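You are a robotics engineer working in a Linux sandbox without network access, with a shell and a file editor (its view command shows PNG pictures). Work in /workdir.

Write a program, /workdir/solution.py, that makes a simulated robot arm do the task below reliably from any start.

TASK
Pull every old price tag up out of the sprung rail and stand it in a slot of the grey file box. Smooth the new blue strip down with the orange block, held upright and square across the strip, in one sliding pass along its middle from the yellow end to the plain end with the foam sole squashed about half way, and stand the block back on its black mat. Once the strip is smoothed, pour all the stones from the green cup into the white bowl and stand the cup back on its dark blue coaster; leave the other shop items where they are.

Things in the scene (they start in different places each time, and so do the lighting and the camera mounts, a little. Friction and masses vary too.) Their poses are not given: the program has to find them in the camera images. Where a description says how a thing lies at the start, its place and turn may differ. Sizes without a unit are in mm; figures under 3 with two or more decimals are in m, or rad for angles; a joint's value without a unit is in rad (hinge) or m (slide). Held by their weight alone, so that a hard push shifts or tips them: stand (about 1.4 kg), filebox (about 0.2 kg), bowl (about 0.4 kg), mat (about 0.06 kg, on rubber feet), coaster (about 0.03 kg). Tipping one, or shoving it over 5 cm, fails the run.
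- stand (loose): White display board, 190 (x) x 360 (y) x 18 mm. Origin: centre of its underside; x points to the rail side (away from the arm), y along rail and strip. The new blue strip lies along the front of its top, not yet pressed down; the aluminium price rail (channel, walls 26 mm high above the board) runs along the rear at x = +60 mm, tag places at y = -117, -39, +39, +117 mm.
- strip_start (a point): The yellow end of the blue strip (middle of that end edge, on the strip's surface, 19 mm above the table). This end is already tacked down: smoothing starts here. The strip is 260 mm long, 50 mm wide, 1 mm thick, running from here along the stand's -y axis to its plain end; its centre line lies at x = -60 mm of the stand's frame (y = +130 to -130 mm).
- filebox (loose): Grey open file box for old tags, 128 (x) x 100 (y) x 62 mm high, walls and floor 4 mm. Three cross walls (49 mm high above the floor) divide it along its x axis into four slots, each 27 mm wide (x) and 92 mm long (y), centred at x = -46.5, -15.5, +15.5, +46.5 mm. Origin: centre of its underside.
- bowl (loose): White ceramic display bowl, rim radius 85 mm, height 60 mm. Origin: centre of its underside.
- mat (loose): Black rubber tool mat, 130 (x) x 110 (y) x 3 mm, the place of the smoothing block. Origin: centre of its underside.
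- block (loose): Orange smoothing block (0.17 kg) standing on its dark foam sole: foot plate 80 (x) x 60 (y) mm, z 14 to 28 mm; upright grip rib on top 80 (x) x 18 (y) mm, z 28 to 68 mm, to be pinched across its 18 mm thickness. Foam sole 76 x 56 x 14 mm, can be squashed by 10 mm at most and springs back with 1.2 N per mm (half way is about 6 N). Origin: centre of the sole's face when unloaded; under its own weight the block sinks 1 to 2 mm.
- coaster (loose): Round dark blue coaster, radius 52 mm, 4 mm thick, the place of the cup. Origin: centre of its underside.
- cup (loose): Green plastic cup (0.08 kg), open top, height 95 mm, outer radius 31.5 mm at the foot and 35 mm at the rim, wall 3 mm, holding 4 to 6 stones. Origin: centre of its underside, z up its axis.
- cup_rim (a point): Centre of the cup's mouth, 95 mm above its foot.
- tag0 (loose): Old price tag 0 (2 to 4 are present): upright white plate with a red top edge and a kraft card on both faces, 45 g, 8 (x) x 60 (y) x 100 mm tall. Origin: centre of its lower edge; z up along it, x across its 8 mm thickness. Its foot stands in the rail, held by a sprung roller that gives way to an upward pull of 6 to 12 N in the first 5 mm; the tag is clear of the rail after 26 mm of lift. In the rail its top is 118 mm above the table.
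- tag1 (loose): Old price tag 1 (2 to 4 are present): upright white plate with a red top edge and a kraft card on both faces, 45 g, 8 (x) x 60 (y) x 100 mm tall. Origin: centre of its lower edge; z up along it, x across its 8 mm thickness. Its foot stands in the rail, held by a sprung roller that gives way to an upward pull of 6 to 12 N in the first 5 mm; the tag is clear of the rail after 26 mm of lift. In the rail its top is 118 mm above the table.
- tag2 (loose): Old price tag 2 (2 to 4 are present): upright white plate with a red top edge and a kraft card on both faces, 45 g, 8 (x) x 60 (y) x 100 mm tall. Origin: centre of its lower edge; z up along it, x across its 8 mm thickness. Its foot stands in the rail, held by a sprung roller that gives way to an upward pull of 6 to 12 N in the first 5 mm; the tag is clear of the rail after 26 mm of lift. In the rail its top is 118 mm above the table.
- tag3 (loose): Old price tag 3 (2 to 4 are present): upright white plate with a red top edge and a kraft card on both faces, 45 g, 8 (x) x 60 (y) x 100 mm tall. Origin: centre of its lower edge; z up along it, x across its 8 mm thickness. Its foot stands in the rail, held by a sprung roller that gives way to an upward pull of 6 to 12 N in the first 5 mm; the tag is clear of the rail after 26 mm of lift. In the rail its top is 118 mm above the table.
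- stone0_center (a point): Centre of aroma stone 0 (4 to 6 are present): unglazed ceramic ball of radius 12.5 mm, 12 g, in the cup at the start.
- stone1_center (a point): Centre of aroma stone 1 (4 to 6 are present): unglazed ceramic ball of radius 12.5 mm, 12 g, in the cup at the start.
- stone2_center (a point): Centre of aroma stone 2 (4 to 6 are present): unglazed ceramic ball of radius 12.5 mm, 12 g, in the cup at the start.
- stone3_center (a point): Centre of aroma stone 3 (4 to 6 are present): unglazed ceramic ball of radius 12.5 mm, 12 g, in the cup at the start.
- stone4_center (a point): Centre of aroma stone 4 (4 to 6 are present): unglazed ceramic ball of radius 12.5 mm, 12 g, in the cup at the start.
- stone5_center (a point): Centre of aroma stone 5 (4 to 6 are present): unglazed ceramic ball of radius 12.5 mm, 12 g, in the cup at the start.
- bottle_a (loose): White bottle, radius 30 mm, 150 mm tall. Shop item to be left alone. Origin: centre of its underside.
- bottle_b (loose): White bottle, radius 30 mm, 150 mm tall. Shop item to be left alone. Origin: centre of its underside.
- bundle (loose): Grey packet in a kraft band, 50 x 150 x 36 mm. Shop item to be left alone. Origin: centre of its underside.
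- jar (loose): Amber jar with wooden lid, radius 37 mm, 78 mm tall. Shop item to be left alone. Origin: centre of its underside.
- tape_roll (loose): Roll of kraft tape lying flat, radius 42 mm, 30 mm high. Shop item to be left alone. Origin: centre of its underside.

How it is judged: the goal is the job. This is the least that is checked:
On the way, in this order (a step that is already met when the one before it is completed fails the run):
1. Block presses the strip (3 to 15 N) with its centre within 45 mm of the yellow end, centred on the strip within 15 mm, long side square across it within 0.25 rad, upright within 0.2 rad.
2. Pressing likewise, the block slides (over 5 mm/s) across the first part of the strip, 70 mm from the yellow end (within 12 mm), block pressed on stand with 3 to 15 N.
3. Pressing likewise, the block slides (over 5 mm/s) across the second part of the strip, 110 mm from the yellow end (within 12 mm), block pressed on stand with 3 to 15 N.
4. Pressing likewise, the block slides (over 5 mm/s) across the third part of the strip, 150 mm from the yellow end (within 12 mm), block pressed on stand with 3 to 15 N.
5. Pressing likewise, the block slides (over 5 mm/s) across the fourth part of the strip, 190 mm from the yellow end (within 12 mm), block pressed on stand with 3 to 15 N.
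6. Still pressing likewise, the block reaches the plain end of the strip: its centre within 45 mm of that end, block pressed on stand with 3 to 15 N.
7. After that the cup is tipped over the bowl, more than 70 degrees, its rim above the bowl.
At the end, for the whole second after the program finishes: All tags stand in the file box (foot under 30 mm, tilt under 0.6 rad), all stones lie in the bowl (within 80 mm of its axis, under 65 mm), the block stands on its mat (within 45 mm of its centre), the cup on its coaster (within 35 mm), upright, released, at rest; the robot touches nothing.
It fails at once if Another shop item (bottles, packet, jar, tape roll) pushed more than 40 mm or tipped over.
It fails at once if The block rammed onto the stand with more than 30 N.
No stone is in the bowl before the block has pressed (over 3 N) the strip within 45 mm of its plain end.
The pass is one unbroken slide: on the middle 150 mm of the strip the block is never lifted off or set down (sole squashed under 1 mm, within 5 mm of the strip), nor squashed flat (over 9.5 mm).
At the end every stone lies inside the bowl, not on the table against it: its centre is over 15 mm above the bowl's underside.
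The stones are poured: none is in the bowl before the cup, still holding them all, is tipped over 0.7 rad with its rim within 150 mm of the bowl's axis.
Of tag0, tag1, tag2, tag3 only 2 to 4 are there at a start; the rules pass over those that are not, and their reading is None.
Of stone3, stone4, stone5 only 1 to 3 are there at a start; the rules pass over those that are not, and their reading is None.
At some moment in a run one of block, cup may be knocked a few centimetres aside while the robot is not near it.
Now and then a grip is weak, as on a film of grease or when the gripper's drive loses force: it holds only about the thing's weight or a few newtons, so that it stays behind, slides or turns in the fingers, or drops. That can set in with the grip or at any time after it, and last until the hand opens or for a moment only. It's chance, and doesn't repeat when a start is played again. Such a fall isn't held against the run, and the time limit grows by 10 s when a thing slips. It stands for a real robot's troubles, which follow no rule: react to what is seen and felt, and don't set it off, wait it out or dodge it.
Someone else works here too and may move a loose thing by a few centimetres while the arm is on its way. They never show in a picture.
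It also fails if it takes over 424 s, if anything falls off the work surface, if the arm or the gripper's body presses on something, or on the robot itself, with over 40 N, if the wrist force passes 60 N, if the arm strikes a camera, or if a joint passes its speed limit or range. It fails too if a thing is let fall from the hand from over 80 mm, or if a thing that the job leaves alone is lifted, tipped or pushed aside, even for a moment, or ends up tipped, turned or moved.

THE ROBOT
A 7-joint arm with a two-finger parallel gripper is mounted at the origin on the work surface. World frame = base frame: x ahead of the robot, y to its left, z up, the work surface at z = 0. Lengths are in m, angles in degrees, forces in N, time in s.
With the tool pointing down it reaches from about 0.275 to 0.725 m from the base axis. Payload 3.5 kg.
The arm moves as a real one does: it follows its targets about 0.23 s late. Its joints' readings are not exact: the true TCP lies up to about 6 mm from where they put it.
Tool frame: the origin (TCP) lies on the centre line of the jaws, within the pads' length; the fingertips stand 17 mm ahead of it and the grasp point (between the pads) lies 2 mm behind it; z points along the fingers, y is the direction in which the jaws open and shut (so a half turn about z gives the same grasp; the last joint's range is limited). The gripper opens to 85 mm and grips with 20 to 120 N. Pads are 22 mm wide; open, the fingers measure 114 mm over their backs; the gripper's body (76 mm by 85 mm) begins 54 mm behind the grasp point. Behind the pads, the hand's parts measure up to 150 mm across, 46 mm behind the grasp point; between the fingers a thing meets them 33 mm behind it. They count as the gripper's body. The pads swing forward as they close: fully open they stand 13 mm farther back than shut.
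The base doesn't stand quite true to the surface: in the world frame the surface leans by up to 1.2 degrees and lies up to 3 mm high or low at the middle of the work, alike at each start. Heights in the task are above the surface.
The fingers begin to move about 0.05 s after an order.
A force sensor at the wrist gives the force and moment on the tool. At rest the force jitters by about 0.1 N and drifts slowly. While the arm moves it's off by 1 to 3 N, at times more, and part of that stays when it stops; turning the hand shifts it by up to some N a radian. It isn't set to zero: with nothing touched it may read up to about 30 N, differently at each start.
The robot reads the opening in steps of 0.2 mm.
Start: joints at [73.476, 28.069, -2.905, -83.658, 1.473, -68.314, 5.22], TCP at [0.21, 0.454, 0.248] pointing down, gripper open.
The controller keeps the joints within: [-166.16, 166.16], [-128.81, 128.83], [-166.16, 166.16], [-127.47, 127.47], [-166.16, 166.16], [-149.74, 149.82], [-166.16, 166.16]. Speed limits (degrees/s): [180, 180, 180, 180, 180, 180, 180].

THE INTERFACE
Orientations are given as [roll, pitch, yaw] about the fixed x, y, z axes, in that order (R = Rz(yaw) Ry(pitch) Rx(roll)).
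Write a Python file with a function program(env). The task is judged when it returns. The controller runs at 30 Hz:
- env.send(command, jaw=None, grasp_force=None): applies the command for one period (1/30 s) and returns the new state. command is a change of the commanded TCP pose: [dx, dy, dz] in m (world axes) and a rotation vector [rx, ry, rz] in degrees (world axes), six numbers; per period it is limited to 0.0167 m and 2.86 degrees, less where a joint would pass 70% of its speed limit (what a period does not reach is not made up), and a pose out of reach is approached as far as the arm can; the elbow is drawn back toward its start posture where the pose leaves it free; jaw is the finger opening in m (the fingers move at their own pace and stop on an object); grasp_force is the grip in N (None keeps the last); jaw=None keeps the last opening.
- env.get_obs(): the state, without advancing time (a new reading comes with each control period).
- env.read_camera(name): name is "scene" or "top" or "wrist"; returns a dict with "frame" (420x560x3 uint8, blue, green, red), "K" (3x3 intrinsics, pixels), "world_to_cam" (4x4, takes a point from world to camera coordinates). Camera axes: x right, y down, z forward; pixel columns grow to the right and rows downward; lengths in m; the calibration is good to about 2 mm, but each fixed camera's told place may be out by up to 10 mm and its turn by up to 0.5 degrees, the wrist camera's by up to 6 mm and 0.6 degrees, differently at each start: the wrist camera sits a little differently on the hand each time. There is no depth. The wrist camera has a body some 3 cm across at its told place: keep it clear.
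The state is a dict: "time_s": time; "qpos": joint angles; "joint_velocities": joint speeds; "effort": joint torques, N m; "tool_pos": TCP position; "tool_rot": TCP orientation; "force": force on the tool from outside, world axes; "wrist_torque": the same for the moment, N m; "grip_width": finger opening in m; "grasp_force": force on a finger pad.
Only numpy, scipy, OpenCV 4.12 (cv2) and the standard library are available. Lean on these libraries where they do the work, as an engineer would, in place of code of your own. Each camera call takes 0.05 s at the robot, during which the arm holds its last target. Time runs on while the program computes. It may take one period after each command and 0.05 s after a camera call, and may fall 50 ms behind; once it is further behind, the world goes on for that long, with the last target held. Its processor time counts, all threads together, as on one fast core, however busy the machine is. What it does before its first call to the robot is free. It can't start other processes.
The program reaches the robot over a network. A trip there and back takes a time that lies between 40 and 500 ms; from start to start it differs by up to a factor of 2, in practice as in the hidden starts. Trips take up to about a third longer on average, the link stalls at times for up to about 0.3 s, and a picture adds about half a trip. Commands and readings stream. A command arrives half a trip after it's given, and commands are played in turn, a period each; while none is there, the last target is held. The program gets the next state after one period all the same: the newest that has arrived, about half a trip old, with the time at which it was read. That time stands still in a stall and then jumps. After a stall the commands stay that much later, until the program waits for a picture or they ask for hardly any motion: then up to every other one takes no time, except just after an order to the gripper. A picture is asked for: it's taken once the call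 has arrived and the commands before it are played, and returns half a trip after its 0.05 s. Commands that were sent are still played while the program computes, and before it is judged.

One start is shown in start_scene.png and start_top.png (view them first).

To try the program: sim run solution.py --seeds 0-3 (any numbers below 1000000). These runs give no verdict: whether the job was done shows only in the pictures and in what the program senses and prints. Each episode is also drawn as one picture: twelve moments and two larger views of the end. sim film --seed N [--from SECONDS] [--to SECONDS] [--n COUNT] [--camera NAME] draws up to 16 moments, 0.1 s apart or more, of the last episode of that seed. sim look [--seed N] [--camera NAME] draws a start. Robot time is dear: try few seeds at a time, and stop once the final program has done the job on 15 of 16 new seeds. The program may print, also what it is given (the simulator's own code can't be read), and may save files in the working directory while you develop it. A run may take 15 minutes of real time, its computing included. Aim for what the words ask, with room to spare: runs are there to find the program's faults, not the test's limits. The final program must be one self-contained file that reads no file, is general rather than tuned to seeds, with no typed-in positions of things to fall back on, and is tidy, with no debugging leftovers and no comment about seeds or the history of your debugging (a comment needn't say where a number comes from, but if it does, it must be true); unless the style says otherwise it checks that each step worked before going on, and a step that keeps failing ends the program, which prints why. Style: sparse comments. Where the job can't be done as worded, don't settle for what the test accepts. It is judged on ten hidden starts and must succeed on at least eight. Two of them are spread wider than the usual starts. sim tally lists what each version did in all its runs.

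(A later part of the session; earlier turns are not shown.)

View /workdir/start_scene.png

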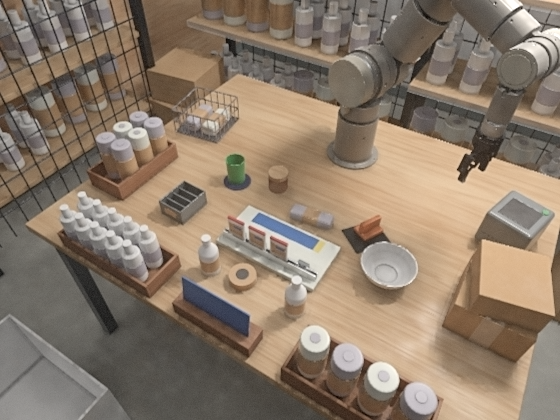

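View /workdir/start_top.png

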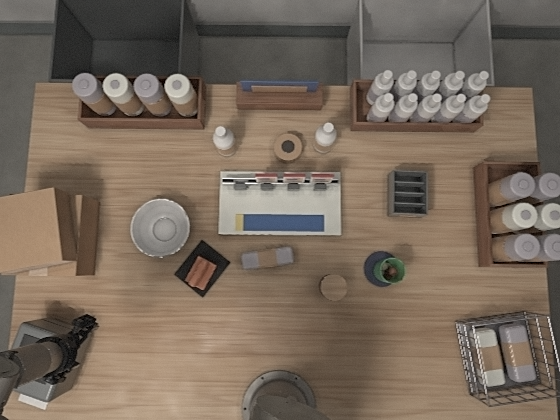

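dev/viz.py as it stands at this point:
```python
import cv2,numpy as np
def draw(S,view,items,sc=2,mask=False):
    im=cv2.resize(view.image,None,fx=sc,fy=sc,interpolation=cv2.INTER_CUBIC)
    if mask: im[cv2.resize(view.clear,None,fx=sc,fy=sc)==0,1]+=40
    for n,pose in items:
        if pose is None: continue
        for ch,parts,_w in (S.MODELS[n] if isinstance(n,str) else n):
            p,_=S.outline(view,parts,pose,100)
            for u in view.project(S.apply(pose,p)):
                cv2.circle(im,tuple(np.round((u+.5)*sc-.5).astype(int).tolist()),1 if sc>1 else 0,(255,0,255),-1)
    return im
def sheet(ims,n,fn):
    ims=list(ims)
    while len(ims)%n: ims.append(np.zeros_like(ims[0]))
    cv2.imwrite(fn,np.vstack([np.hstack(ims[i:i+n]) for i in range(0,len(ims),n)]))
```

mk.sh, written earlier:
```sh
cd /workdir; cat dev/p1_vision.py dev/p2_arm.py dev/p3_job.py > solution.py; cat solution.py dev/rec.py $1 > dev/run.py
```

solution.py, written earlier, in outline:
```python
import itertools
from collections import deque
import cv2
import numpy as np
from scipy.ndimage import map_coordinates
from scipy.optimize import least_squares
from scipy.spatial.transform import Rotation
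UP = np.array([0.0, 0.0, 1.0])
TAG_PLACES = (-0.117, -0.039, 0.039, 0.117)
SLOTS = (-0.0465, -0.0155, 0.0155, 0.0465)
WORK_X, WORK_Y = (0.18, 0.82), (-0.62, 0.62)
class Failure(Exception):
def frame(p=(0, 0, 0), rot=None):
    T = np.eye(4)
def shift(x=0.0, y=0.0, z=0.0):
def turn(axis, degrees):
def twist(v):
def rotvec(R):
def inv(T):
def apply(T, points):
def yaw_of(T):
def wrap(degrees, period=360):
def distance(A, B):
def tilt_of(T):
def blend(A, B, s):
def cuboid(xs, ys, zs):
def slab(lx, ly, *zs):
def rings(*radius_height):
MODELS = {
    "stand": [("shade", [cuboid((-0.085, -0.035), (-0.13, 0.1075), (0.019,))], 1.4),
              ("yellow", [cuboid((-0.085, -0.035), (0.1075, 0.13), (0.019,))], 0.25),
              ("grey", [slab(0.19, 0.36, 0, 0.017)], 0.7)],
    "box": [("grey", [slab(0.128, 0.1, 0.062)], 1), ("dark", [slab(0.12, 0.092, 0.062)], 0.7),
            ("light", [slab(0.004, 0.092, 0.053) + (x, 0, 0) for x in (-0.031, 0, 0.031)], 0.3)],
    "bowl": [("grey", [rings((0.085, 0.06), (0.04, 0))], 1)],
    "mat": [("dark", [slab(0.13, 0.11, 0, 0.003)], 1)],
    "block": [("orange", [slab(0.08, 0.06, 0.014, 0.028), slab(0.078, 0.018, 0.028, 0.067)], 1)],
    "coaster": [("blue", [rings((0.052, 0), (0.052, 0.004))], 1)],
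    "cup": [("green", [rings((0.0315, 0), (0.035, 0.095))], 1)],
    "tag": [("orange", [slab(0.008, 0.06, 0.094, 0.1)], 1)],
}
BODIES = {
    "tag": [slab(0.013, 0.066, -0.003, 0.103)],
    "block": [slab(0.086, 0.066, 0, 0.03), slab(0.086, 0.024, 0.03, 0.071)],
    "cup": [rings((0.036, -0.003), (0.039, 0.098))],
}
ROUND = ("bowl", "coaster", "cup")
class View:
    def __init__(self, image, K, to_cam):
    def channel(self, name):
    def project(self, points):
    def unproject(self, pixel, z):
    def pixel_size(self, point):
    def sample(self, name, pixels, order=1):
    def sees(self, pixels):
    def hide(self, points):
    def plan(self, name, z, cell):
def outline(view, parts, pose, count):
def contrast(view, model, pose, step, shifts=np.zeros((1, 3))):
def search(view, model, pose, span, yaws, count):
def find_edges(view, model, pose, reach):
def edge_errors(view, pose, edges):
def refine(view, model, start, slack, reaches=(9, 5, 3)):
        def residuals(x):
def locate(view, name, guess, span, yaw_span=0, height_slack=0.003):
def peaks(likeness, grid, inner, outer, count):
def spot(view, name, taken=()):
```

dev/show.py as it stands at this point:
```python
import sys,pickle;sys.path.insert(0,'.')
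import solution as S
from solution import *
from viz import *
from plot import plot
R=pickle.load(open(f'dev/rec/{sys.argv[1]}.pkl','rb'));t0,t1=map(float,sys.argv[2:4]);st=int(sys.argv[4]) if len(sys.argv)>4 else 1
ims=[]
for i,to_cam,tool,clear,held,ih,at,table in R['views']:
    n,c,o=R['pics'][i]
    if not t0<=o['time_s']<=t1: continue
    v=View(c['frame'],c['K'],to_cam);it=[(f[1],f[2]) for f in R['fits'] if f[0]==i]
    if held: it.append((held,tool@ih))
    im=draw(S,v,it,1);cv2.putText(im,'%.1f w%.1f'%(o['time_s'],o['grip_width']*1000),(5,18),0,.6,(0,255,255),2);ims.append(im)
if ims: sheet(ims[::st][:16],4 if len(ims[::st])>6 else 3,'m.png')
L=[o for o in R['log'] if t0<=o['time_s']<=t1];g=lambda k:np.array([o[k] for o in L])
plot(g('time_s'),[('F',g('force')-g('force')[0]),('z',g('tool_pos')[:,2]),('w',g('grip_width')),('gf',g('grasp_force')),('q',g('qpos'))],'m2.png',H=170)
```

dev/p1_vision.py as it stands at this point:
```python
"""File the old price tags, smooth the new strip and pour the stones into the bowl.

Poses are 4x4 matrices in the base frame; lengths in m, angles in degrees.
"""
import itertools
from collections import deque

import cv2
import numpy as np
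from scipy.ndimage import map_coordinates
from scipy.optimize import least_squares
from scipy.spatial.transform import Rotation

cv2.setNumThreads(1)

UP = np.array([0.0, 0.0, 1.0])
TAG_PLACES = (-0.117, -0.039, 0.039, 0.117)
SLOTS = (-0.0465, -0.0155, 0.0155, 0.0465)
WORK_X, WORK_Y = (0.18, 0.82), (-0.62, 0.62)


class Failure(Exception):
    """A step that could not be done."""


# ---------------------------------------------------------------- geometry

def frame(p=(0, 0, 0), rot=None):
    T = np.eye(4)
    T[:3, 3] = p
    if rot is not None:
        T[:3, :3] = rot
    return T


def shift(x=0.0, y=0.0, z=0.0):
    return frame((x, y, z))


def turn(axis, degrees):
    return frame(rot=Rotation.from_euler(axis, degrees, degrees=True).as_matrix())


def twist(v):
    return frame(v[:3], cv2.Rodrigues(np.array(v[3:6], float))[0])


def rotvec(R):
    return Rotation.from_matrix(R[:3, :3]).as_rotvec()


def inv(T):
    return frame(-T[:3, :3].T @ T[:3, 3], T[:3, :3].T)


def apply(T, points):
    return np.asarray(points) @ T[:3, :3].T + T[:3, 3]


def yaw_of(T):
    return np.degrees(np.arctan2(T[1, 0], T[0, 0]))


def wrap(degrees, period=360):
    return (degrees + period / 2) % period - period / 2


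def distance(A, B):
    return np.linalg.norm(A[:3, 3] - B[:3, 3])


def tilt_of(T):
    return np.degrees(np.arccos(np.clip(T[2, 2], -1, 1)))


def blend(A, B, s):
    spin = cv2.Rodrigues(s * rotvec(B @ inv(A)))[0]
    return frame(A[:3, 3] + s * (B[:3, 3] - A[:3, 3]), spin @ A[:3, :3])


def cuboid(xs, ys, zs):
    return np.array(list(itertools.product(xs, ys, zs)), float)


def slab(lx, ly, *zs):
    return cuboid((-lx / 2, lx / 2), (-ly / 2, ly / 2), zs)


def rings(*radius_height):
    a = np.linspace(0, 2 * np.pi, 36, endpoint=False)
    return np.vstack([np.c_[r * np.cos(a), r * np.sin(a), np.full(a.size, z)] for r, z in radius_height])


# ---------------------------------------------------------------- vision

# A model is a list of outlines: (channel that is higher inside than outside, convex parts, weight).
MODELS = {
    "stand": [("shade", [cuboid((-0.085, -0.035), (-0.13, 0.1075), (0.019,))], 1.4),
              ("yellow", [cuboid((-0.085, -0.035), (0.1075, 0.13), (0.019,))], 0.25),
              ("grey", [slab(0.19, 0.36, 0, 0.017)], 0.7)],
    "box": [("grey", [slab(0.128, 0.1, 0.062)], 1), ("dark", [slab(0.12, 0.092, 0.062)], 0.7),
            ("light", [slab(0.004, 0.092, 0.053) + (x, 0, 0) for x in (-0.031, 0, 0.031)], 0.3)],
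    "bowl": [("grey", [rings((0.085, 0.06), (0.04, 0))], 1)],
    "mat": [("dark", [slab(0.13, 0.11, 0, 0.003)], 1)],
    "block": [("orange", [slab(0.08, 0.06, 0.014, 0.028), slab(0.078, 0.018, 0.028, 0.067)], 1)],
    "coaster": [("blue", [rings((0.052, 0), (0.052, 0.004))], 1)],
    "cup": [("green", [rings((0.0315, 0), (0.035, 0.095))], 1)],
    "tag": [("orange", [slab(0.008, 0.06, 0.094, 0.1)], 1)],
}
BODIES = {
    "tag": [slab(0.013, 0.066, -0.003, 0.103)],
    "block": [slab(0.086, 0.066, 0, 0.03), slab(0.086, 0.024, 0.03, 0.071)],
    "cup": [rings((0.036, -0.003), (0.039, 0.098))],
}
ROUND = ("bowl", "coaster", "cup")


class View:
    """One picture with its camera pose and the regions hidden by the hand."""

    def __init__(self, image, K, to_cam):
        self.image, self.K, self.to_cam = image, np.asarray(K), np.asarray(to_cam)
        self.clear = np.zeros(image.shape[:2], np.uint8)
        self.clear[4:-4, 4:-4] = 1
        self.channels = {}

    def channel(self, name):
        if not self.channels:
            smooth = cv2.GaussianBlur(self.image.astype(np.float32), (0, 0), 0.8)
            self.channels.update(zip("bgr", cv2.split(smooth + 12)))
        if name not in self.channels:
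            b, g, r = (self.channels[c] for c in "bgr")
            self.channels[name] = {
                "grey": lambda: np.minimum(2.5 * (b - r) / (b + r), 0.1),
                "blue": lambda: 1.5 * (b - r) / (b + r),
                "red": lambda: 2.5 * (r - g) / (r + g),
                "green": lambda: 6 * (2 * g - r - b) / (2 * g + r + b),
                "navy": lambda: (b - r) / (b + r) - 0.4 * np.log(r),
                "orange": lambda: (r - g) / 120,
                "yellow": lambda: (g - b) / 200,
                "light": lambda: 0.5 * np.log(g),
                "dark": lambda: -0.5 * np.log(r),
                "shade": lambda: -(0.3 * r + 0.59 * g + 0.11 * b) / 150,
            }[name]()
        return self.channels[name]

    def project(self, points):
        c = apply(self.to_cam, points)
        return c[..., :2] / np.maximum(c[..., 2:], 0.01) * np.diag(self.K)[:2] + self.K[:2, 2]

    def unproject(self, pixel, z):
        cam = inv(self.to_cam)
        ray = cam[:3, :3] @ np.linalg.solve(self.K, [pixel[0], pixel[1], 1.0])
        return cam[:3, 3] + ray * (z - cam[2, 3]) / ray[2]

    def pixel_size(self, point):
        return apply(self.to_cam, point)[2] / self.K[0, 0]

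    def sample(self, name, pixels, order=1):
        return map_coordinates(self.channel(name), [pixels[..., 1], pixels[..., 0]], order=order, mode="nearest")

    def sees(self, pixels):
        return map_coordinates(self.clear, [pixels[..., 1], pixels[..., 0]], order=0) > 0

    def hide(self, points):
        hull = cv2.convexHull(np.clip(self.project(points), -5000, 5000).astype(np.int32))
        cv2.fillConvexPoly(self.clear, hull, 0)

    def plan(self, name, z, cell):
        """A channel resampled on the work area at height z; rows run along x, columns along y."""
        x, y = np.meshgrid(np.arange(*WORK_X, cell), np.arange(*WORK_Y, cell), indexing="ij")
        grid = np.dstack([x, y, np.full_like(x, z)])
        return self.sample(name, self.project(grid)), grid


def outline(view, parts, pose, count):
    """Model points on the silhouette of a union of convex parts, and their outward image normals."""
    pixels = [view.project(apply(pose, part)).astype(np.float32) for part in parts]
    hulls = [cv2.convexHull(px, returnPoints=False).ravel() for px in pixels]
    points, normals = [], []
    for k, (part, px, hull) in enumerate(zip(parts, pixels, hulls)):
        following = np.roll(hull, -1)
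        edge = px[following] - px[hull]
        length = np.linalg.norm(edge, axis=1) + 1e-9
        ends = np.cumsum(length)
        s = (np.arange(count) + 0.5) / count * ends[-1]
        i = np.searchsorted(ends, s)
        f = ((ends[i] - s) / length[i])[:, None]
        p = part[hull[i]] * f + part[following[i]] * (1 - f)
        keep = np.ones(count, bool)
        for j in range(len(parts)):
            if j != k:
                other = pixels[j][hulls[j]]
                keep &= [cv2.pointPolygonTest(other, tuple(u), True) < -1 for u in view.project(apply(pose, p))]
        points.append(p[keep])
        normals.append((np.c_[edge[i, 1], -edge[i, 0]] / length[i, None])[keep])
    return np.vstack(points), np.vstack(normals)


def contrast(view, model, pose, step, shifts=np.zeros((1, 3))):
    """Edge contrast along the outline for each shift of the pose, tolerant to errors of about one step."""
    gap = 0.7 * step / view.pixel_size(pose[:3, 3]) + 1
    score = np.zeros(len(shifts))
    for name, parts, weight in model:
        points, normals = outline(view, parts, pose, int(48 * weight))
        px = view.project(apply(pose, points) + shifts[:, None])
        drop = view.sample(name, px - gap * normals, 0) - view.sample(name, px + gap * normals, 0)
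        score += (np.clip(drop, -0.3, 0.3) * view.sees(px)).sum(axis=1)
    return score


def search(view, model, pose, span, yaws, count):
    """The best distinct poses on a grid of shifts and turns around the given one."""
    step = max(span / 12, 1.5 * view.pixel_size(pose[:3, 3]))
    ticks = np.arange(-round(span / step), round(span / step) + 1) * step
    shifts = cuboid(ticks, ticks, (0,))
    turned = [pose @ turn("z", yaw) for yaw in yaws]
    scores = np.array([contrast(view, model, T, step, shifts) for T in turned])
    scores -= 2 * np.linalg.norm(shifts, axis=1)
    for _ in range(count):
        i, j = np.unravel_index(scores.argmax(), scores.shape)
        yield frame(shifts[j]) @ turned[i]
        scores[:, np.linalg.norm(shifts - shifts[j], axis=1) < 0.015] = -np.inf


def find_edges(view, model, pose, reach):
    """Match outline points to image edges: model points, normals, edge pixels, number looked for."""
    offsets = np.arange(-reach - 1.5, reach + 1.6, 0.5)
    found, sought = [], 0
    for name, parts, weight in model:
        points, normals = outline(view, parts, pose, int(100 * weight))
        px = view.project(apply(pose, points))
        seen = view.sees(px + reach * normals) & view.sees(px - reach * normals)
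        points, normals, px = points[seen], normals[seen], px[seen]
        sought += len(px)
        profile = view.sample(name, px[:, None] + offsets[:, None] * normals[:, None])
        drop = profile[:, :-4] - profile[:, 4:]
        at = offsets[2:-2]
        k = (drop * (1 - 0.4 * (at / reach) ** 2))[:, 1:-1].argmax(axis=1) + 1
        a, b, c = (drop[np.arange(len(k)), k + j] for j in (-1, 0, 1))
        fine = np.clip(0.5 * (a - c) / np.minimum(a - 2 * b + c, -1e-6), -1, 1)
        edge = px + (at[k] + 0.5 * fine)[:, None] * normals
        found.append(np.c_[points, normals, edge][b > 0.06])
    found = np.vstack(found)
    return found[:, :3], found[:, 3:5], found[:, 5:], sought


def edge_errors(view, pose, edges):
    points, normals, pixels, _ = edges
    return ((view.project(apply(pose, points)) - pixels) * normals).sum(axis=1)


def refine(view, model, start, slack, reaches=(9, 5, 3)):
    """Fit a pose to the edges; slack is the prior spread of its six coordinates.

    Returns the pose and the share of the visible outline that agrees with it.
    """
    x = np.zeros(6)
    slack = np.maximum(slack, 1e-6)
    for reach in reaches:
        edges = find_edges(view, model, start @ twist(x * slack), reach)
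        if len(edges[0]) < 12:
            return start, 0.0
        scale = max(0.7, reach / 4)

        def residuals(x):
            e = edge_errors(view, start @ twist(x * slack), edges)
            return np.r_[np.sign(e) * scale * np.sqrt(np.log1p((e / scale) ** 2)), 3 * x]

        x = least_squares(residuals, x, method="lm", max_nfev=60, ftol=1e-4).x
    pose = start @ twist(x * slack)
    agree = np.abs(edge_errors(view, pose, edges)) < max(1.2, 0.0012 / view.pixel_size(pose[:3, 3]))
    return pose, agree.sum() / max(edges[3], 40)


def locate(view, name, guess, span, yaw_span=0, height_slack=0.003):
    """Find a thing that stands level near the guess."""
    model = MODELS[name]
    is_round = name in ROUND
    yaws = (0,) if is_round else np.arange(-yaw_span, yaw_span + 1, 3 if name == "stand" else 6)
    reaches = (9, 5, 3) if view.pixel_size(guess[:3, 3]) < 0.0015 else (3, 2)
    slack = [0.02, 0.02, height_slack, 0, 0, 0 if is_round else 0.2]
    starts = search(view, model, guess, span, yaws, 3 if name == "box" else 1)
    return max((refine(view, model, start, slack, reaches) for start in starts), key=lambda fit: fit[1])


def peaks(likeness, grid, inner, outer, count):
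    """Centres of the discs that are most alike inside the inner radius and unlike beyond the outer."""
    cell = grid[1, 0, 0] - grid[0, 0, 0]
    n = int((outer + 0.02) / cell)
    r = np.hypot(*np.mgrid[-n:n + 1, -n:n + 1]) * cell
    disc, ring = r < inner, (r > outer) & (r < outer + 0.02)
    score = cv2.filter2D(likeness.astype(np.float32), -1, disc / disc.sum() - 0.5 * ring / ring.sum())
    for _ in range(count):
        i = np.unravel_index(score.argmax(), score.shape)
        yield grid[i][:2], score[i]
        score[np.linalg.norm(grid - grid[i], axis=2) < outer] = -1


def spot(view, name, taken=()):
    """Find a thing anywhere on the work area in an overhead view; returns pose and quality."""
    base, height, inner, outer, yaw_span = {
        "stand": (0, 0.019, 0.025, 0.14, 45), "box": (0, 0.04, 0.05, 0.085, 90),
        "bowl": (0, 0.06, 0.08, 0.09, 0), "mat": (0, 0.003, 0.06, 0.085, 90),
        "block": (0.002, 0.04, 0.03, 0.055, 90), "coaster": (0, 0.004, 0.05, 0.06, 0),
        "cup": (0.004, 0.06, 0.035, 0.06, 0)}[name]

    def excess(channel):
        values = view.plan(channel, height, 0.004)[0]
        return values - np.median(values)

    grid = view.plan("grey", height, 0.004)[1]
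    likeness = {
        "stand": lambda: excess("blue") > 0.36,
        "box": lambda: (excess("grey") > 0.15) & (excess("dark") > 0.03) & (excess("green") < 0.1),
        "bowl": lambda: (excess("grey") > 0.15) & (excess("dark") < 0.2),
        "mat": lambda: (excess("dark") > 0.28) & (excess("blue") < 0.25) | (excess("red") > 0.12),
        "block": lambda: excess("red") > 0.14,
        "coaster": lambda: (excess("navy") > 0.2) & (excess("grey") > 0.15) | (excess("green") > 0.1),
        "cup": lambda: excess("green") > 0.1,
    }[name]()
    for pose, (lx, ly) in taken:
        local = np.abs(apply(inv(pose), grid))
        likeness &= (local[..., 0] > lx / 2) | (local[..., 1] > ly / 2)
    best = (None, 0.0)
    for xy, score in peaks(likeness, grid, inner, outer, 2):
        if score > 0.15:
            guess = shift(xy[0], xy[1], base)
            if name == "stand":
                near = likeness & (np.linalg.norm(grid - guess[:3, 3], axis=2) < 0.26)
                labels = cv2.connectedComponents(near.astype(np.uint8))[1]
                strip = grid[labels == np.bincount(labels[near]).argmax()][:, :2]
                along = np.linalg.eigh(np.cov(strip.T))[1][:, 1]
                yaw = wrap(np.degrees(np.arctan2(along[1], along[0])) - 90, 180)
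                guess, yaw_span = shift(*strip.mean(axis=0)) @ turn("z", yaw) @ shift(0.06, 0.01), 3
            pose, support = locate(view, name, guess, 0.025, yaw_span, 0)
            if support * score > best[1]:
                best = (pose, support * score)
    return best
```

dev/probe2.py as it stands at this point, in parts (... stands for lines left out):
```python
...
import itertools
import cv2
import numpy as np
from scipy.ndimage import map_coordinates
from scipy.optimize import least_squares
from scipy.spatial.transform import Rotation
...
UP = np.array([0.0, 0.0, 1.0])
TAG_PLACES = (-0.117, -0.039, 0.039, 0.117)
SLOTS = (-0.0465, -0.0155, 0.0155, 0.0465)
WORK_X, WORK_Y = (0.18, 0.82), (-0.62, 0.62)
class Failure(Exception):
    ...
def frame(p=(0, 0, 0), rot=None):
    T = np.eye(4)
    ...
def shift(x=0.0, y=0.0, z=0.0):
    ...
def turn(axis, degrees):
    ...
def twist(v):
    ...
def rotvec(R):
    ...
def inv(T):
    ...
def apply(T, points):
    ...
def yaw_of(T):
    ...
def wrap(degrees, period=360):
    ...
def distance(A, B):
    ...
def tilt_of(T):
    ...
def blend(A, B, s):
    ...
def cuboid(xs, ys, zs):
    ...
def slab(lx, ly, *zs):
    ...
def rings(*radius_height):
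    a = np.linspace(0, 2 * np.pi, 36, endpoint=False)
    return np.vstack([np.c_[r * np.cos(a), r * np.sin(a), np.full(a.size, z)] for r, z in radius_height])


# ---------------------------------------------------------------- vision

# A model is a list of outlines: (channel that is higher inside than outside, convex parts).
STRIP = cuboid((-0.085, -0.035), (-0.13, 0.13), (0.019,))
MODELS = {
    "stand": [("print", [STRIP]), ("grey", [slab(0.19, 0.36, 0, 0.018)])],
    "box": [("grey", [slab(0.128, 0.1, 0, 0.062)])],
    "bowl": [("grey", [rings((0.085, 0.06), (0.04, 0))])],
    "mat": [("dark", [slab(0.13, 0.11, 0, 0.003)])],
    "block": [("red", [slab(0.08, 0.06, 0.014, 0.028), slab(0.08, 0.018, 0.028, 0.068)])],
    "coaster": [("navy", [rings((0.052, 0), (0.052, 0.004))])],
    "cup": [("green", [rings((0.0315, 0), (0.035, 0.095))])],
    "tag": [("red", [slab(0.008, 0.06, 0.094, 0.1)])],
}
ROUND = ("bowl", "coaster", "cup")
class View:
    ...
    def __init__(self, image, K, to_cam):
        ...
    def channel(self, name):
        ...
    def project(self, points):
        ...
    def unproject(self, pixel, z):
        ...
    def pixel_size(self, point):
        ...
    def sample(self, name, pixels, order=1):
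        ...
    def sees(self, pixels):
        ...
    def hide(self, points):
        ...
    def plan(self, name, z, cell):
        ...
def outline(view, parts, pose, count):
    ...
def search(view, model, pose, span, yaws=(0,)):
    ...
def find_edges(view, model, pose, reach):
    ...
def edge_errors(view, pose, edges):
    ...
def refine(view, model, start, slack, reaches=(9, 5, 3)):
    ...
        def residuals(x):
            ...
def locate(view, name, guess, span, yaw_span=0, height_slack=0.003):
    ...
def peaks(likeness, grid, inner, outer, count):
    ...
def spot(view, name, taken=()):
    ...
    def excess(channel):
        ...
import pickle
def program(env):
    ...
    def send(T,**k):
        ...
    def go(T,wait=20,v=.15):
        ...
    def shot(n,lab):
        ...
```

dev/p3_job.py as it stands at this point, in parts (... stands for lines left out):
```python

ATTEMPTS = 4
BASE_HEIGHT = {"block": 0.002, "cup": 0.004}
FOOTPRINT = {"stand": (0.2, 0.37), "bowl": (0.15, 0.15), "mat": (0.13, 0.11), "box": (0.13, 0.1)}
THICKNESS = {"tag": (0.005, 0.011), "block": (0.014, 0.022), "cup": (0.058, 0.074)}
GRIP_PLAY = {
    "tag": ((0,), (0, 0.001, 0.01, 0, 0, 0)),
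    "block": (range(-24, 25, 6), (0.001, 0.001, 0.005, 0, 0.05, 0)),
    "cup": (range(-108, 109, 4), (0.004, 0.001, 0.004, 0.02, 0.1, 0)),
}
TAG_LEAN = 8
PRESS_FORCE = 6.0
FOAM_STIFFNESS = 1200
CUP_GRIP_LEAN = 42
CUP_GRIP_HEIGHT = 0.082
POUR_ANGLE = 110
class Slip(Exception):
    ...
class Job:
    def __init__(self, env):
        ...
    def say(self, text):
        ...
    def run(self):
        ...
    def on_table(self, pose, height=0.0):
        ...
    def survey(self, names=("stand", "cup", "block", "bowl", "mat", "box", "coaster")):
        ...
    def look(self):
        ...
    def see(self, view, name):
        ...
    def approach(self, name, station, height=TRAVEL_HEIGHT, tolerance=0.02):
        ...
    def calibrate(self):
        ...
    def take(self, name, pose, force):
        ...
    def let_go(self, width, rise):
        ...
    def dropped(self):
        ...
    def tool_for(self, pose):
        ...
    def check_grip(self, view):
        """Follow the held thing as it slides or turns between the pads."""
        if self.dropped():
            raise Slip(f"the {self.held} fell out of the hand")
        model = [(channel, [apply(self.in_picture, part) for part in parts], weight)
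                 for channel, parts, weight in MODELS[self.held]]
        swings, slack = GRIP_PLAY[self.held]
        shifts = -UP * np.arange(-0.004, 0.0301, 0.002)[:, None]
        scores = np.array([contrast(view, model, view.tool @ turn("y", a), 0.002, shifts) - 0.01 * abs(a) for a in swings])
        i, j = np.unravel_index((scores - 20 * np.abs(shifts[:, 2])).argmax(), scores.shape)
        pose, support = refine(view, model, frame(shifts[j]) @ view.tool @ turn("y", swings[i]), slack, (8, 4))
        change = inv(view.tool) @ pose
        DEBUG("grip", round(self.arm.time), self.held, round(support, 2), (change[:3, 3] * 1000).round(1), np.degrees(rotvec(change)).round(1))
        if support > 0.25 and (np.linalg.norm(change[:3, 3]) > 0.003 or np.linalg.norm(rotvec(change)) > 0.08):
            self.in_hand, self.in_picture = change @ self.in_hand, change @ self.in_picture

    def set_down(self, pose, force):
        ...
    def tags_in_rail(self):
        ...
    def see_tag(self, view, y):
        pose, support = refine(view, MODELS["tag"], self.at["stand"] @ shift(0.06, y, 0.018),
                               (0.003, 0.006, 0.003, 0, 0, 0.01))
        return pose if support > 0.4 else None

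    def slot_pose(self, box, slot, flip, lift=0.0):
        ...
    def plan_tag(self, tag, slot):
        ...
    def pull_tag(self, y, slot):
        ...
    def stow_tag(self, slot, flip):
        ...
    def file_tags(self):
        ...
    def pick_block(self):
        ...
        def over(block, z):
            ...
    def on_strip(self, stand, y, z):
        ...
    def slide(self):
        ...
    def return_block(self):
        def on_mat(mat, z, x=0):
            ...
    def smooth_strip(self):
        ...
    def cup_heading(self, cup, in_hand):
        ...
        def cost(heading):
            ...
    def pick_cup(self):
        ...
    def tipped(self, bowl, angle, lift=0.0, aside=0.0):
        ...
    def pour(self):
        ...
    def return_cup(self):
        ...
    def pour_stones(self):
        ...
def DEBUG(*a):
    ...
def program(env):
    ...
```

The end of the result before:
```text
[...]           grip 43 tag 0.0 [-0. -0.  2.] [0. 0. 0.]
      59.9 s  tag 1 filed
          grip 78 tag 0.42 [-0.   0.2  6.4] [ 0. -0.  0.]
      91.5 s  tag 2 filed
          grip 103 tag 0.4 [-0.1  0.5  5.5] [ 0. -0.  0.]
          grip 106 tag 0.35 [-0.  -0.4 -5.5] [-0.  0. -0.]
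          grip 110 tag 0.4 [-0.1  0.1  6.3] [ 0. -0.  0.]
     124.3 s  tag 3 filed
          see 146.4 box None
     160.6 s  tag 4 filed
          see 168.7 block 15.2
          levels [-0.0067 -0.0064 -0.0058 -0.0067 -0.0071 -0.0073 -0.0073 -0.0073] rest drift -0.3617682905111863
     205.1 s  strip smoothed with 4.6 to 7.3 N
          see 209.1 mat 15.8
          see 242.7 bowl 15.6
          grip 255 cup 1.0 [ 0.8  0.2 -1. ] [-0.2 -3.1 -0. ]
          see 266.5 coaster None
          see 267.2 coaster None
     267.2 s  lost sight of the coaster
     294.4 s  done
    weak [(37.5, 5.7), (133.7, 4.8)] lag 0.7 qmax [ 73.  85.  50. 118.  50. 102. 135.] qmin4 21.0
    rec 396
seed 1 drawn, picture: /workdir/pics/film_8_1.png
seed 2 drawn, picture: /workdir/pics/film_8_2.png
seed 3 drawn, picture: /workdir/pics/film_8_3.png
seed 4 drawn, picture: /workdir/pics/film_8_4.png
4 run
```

```bash
cd /workdir; cat > dev/pick.py <<'E'
import sys,pickle;sys.path.insert(0,'.')
import solution as S
from solution import *
from viz import *
ims=[]
for a in sys.argv[1:]:
  k,ts=a.split(':');R=pickle.load(open(f'dev/rec/{k}.pkl','rb'))
  for t in map(float,ts.split(',')):
    i,to_cam,tool,clear,held,ih,at,table=min(R['views'],key=lambda v:abs(R['pics'][v[0]][2]['time_s']-t))
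    n,c,o=R['pics'][i];v=View(c['frame'],c['K'],to_cam);it=[(f[1],f[2]) for f in R['fits'] if f[0]==i]
    if held: it.append((held,tool@ih))
    im=draw(S,v,it,1);cv2.putText(im,k+' %.1f w%.1f'%(o['time_s'],o['grip_width']*1000),(5,18),0,.6,(0,255,255),2);ims.append(im)
sheet(ims,4 if len(ims)>6 else min(3,len(ims)),'m.png')
E
python3 dev/show.py 396 30 165; python3 dev/pick.py 175:95.7,107.5 746:122,124.2 396:36,40,43,49,78,103,106,110,146.4,209,266.5,290
```

View /workdir/m.png

View /workdir/m2.png

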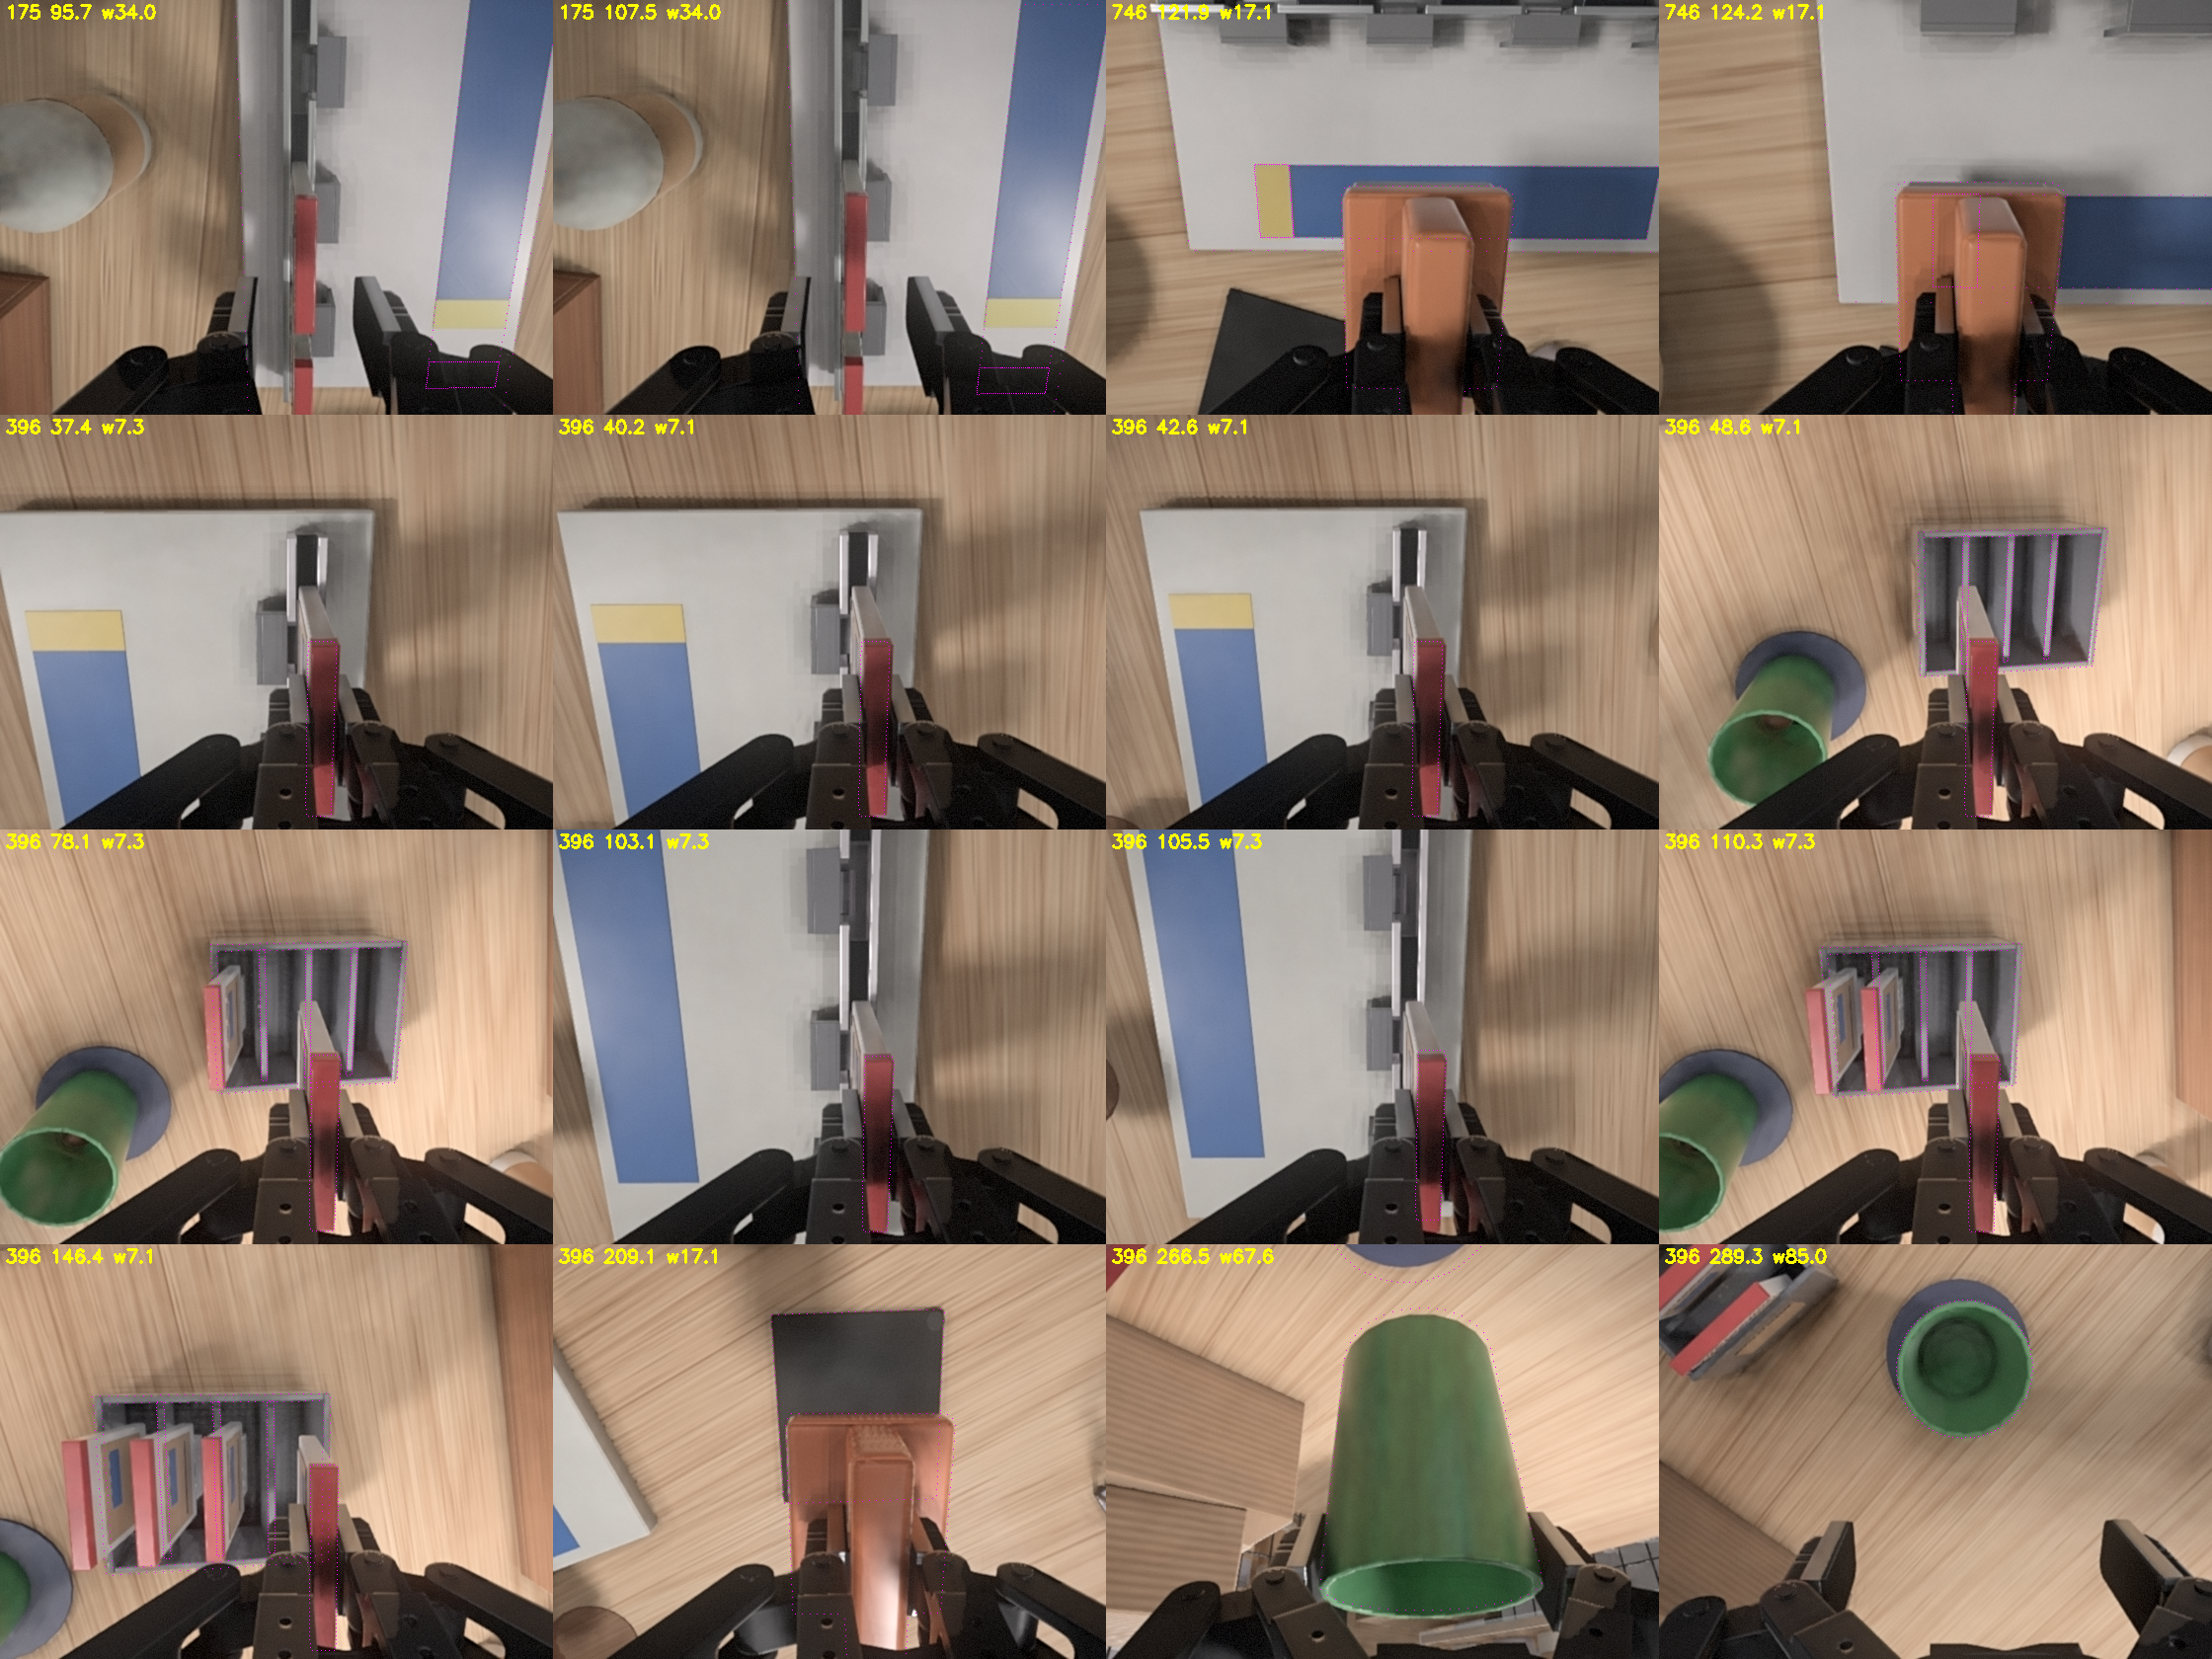

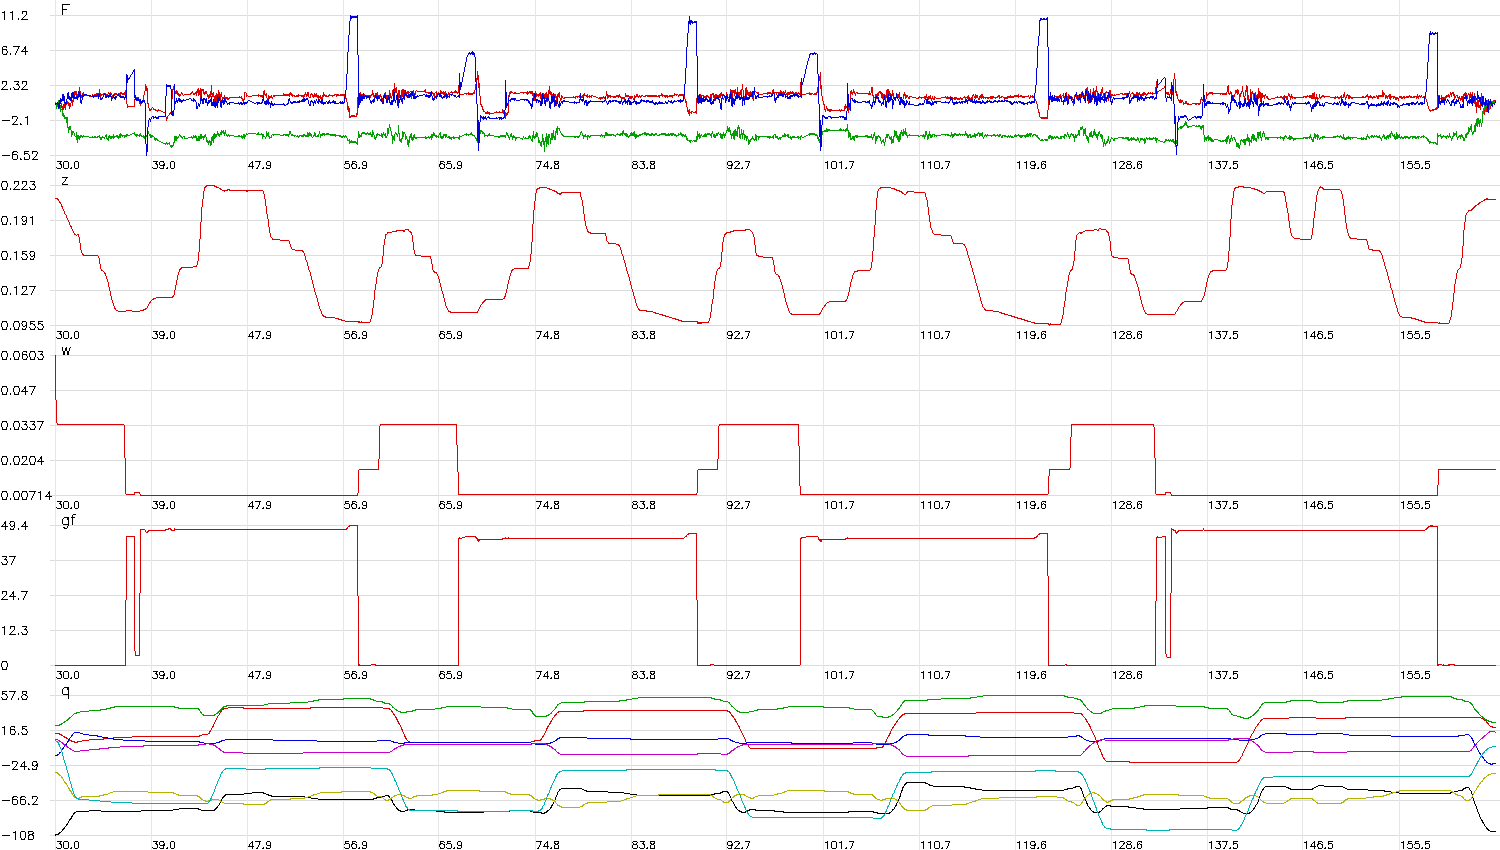

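```bash
cd /workdir; python3 - <<'E'
s=open('dev/p1_vision.py').read()
s=s.replace('''        ends = np.cumsum(length)
''','''        share = length if len(part) > 8 else np.sqrt(length)
        ends = np.cumsum(share)
''').replace("f = ((ends[i] - s) / length[i])[:, None]","f = ((ends[i] - s) / share[i])[:, None]")
s=s.replace('''    Returns the pose and the share of the visible outline that agrees with it.''','''    Returns the pose, the share of the visible outline that agrees with it, and a score to rank rival fits.''')
s=s.replace("return start, 0.0","return start, 0.0, -np.inf")
s=s.replace("return pose, agree.sum() / max(edges[3], 40)","return pose, agree.sum() / max(edges[3], 40), agree.sum() - 0.4 * edges[3]")
s=s.replace('''    starts = search(view, model, guess, span, yaws, 3 if name == "box" else 1)
    return max((refine(view, model, start, slack, reaches) for start in starts), key=lambda fit: fit[1])''','''    starts = [guess, *search(view, model, guess, span, yaws, 3 if name in ("box", "stand") else 1)]
    return max((refine(view, model, start, slack, reaches) for start in starts), key=lambda fit: fit[2])[:2]''')
s=s.replace('"tag": [("orange"','"tag": [("red"')
open('dev/p1_vision.py','w').write(s)
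s=open('dev/p3_job.py').read()
s=s.replace("pose, support = refine(","pose, support, _ = refine(")
s=s.replace('''"block": (range(-24, 25, 6), (0.001, 0.001, 0.005, 0, 0.05, 0)),''','''"block": ((0,), (0, 0.001, 0.01, 0, 0, 0)),''')
open('dev/p3_job.py','w').write(s)
E
sh dev/mk.sh; cat > dev/replay.py <<'E'
import sys,pickle,glob,collections,time;sys.path.insert(0,'.')
import solution as S
from solution import *
rng=np.random.default_rng(0);st=collections.defaultdict(list)
for fn in sys.argv[1:] or glob.glob('dev/rec/*.pkl'):
    R=pickle.load(open(fn,'rb'));tb={v[0]:v for v in R['views']}
    for i,name,pose,m,to_cam,clear in R['fits']:
        n,c,o=R['pics'][i];v=View(c['frame'],c['K'],to_cam);v.clear=np.unpackbits(clear).reshape(420,560)
        if o['time_s']<26 : continue
        known=tb[i][6][name];table=tb[i][7]
        def ont(p):
            l=inv(table)@p;return table@shift(l[0,3],l[1,3],BASE_HEIGHT.get(name,0))@turn('z',yaw_of(l))
        ys=12 if name=='stand' else 30
        t=time.time();p,q=locate(v,name,ont(known),.06,ys);t=time.time()-t
        a=rng.uniform(0,7);g=shift(.035*np.cos(a),.035*np.sin(a))@ont(p)@turn('z',rng.uniform(-5,5))
        p2,q2=locate(v,name,g,.06,ys);st[name].append((q,t))
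        if q<.55 or distance(p,p2)>.003 or (m is not None and distance(p,pose)>.003): print(fn,round(o['time_s'],1),name,'q %.2f q2 %.2f'%(q,q2),'vs old %.1f vs shifted %.1f'%(distance(p,pose)*1e3,distance(p,p2)*1e3))
for k,v in st.items(): print(k,len(v),np.percentile(np.array(v)[:,0],[0,10,50]).round(2),np.mean(v,0)[1].round(2))
E
python3 dev/replay.py
cat > dev/replay_grip.py <<'E'
import sys,pickle,glob,collections,time;sys.path.insert(0,'.')
import solution as S
from solution import *
for fn in sys.argv[1:] or glob.glob('dev/rec/*.pkl'):
    R=pickle.load(open(fn,'rb'));prev=None;out=[]
    for i,to_cam,tool,clear,held,ih,at,table in R['views']:
        n,c,o=R['pics'][i];v=View(c['frame'],c['K'],to_cam);v.clear=np.unpackbits(clear).reshape(420,560);v.tool=tool
        if held and held!=prev:
            parts=[(ch,[apply(ih,p) for p in ps],w) for ch,ps,w in MODELS[held]]
            ref=inv(tool)@refine(v,parts,tool,(.004,.002,0,0,0,.01))[0]@ih;out.append('\n  '+held)
        elif held:
            j=Job.__new__(Job);j.held=held;j.in_hand=j.in_picture=ref;j.arm=type('A',(),dict(width=o['grip_width'],time=o['time_s']))
            S.DEBUG=lambda *a:out.append('%.2f:%.1f/%.0f'%(a[3],a[4][2],a[5][1]));j.check_grip(v)
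        prev=held
    print(fn,' '.join(out))
E
python3 dev/replay_grip.py
```

```text
dev/rec/396.pkl 146.4 box q 0.50 q2 0.48 vs old 1.5 vs shifted 2.3
dev/rec/396.pkl 151.7 box q 0.52 q2 0.50 vs old 0.5 vs shifted 0.3
dev/rec/396.pkl 266.5 coaster q 0.42 q2 0.42 vs old 12.9 vs shifted 0.1
dev/rec/396.pkl 267.2 coaster q 0.42 q2 0.42 vs old 12.9 vs shifted 0.2
dev/rec/175.pkl 95.7 stand q 0.97 q2 0.97 vs old 49.6 vs shifted 0.1
dev/rec/175.pkl 101.5 stand q 0.98 q2 0.98 vs old 55.5 vs shifted 0.1
dev/rec/175.pkl 107.5 stand q 0.98 q2 0.98 vs old 55.6 vs shifted 0.0
dev/rec/288.pkl 105.3 box q 0.74 q2 0.48 vs old 0.1 vs shifted 5.2
dev/rec/746.pkl 70.8 box q 0.83 q2 0.66 vs old 0.2 vs shifted 6.1
dev/rec/746.pkl 124.2 stand q 0.80 q2 0.48 vs old 0.7 vs shifted 37.7
dev/rec/148.pkl 70.0 box q 0.73 q2 0.68 vs old 0.1 vs shifted 5.4
dev/rec/148.pkl 214.9 cup q 0.95 q2 0.67 vs old 2.8 vs shifted 3.6
stand 40 [0.57 0.72 0.98] 0.14
box 37 [0.5  0.59 0.79] 0.21
block 8 [0.94 0.95 0.95] 0.08
mat 8 [0.95 0.97 1.  ] 0.07
cup 13 [0.83 0.92 0.95] 0.03
bowl 9 [0.6  0.76 0.93] 0.02
coaster 10 [0.42 0.42 0.84] 0.02
dev/rec/396.pkl 
  tag 0.60:0.3/0 0.60:0.2/-0 0.60:0.4/-0 0.60:0.4/0 0.60:0.4/0 
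  tag 0.55:0.3/-0 0.55:0.6/0 0.55:6.0/-0 0.55:6.0/-0 
  tag 0.60:0.1/-0 0.60:0.1/0 0.60:0.4/-0 0.60:0.3/0 
  tag 0.60:3.1/0 0.60:3.2/0 0.60:-1.0/-0 0.60:-0.9/-0 0.60:-1.0/-0 0.60:-0.9/-0 
  block 1.00:0.7/-0 1.00:1.9/-0 0.92:-0.3/-0 0.94:1.2/-0 1.00:1.0/-0 
  cup 1.00:-0.9/-0 1.00:-0.5/-1 1.00:-0.3/-1 1.00:-1.0/-3 1.00:-0.1/-3 1.00:0.4/-3 1.00:0.4/-3 1.00:0.4/-3 1.00:0.4/-2
dev/rec/175.pkl 
  tag 0.60:0.3/0 0.60:0.2/-0 0.60:0.0/0 0.60:0.0/0 0.60:0.0/0 
  tag 0.60:-0.0/-0 0.60:0.0/-0 0.57:-0.2/0 0.60:-0.1/0
dev/rec/288.pkl 
  tag 0.57:0.2/0 0.57:0.2/0 0.60:0.1/-0 0.57:0.1/-0 
  tag 0.57:0.0/0 0.57:0.0/0 0.57:0.1/-0 0.57:0.1/0 
  tag 0.55:0.1/0 0.55:0.1/0 0.57:0.2/0 0.55:0.1/-0 
  tag 0.55:0.2/0 0.55:0.2/0 0.55:0.1/-0 0.55:0.1/-0 
  block 1.00:0.8/-0 0.98:1.2/-0 0.98:-0.7/-0 0.96:1.0/-0 1.00:0.9/-0 
  cup 1.00:-1.7/-2 0.97:-0.8/-1 0.99:-0.9/-1 1.00:-1.2/-1 1.00:-2.1/-2 1.00:-0.7/-2 0.99:-0.8/-2 1.00:-1.0/-2
dev/rec/746.pkl 
  tag 0.57:0.1/0 0.57:0.1/0 0.57:0.2/-0 0.57:0.2/0 0.57:0.2/-0 
  tag 0.55:0.4/-0 0.55:0.3/0 0.55:0.4/0 0.55:0.3/0 
  tag 0.55:0.1/0 0.55:0.1/0 0.55:0.1/-0 0.55:0.1/-0 
  block 1.00:1.0/-0 0.96:4.9/0 0.88:-0.2/-0 0.96:-0.2/-0 0.71:-1.7/-0 0.73:-1.8/-0 0.86:2.0/-0 1.00:1.3/-0 
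  cup 1.00:-0.1/1 0.96:0.3/-2 1.00:0.8/-0 1.00:0.7/1 1.00:0.4/-2 1.00:0.8/-2 1.00:0.1/-2
dev/rec/148.pkl 
  tag 0.57:-0.1/0 0.57:0.1/-0 0.57:0.2/-0 
  tag 0.65:0.3/0 0.65:0.4/-0 0.65:0.5/-0 
  tag 0.60:5.8/-0 0.60:3.2/-0 0.57:3.3/-0 
  block 0.92:3.6/0 0.90:-0.1/-0 0.78:1.1/-0 1.00:0.8/-0 
  cup 1.00:-2.0/0 1.00:-1.4/-2 0.99:-1.4/-3 1.00:-1.5/-2 1.00:-0.7/-2 1.00:-0.8/-2
```

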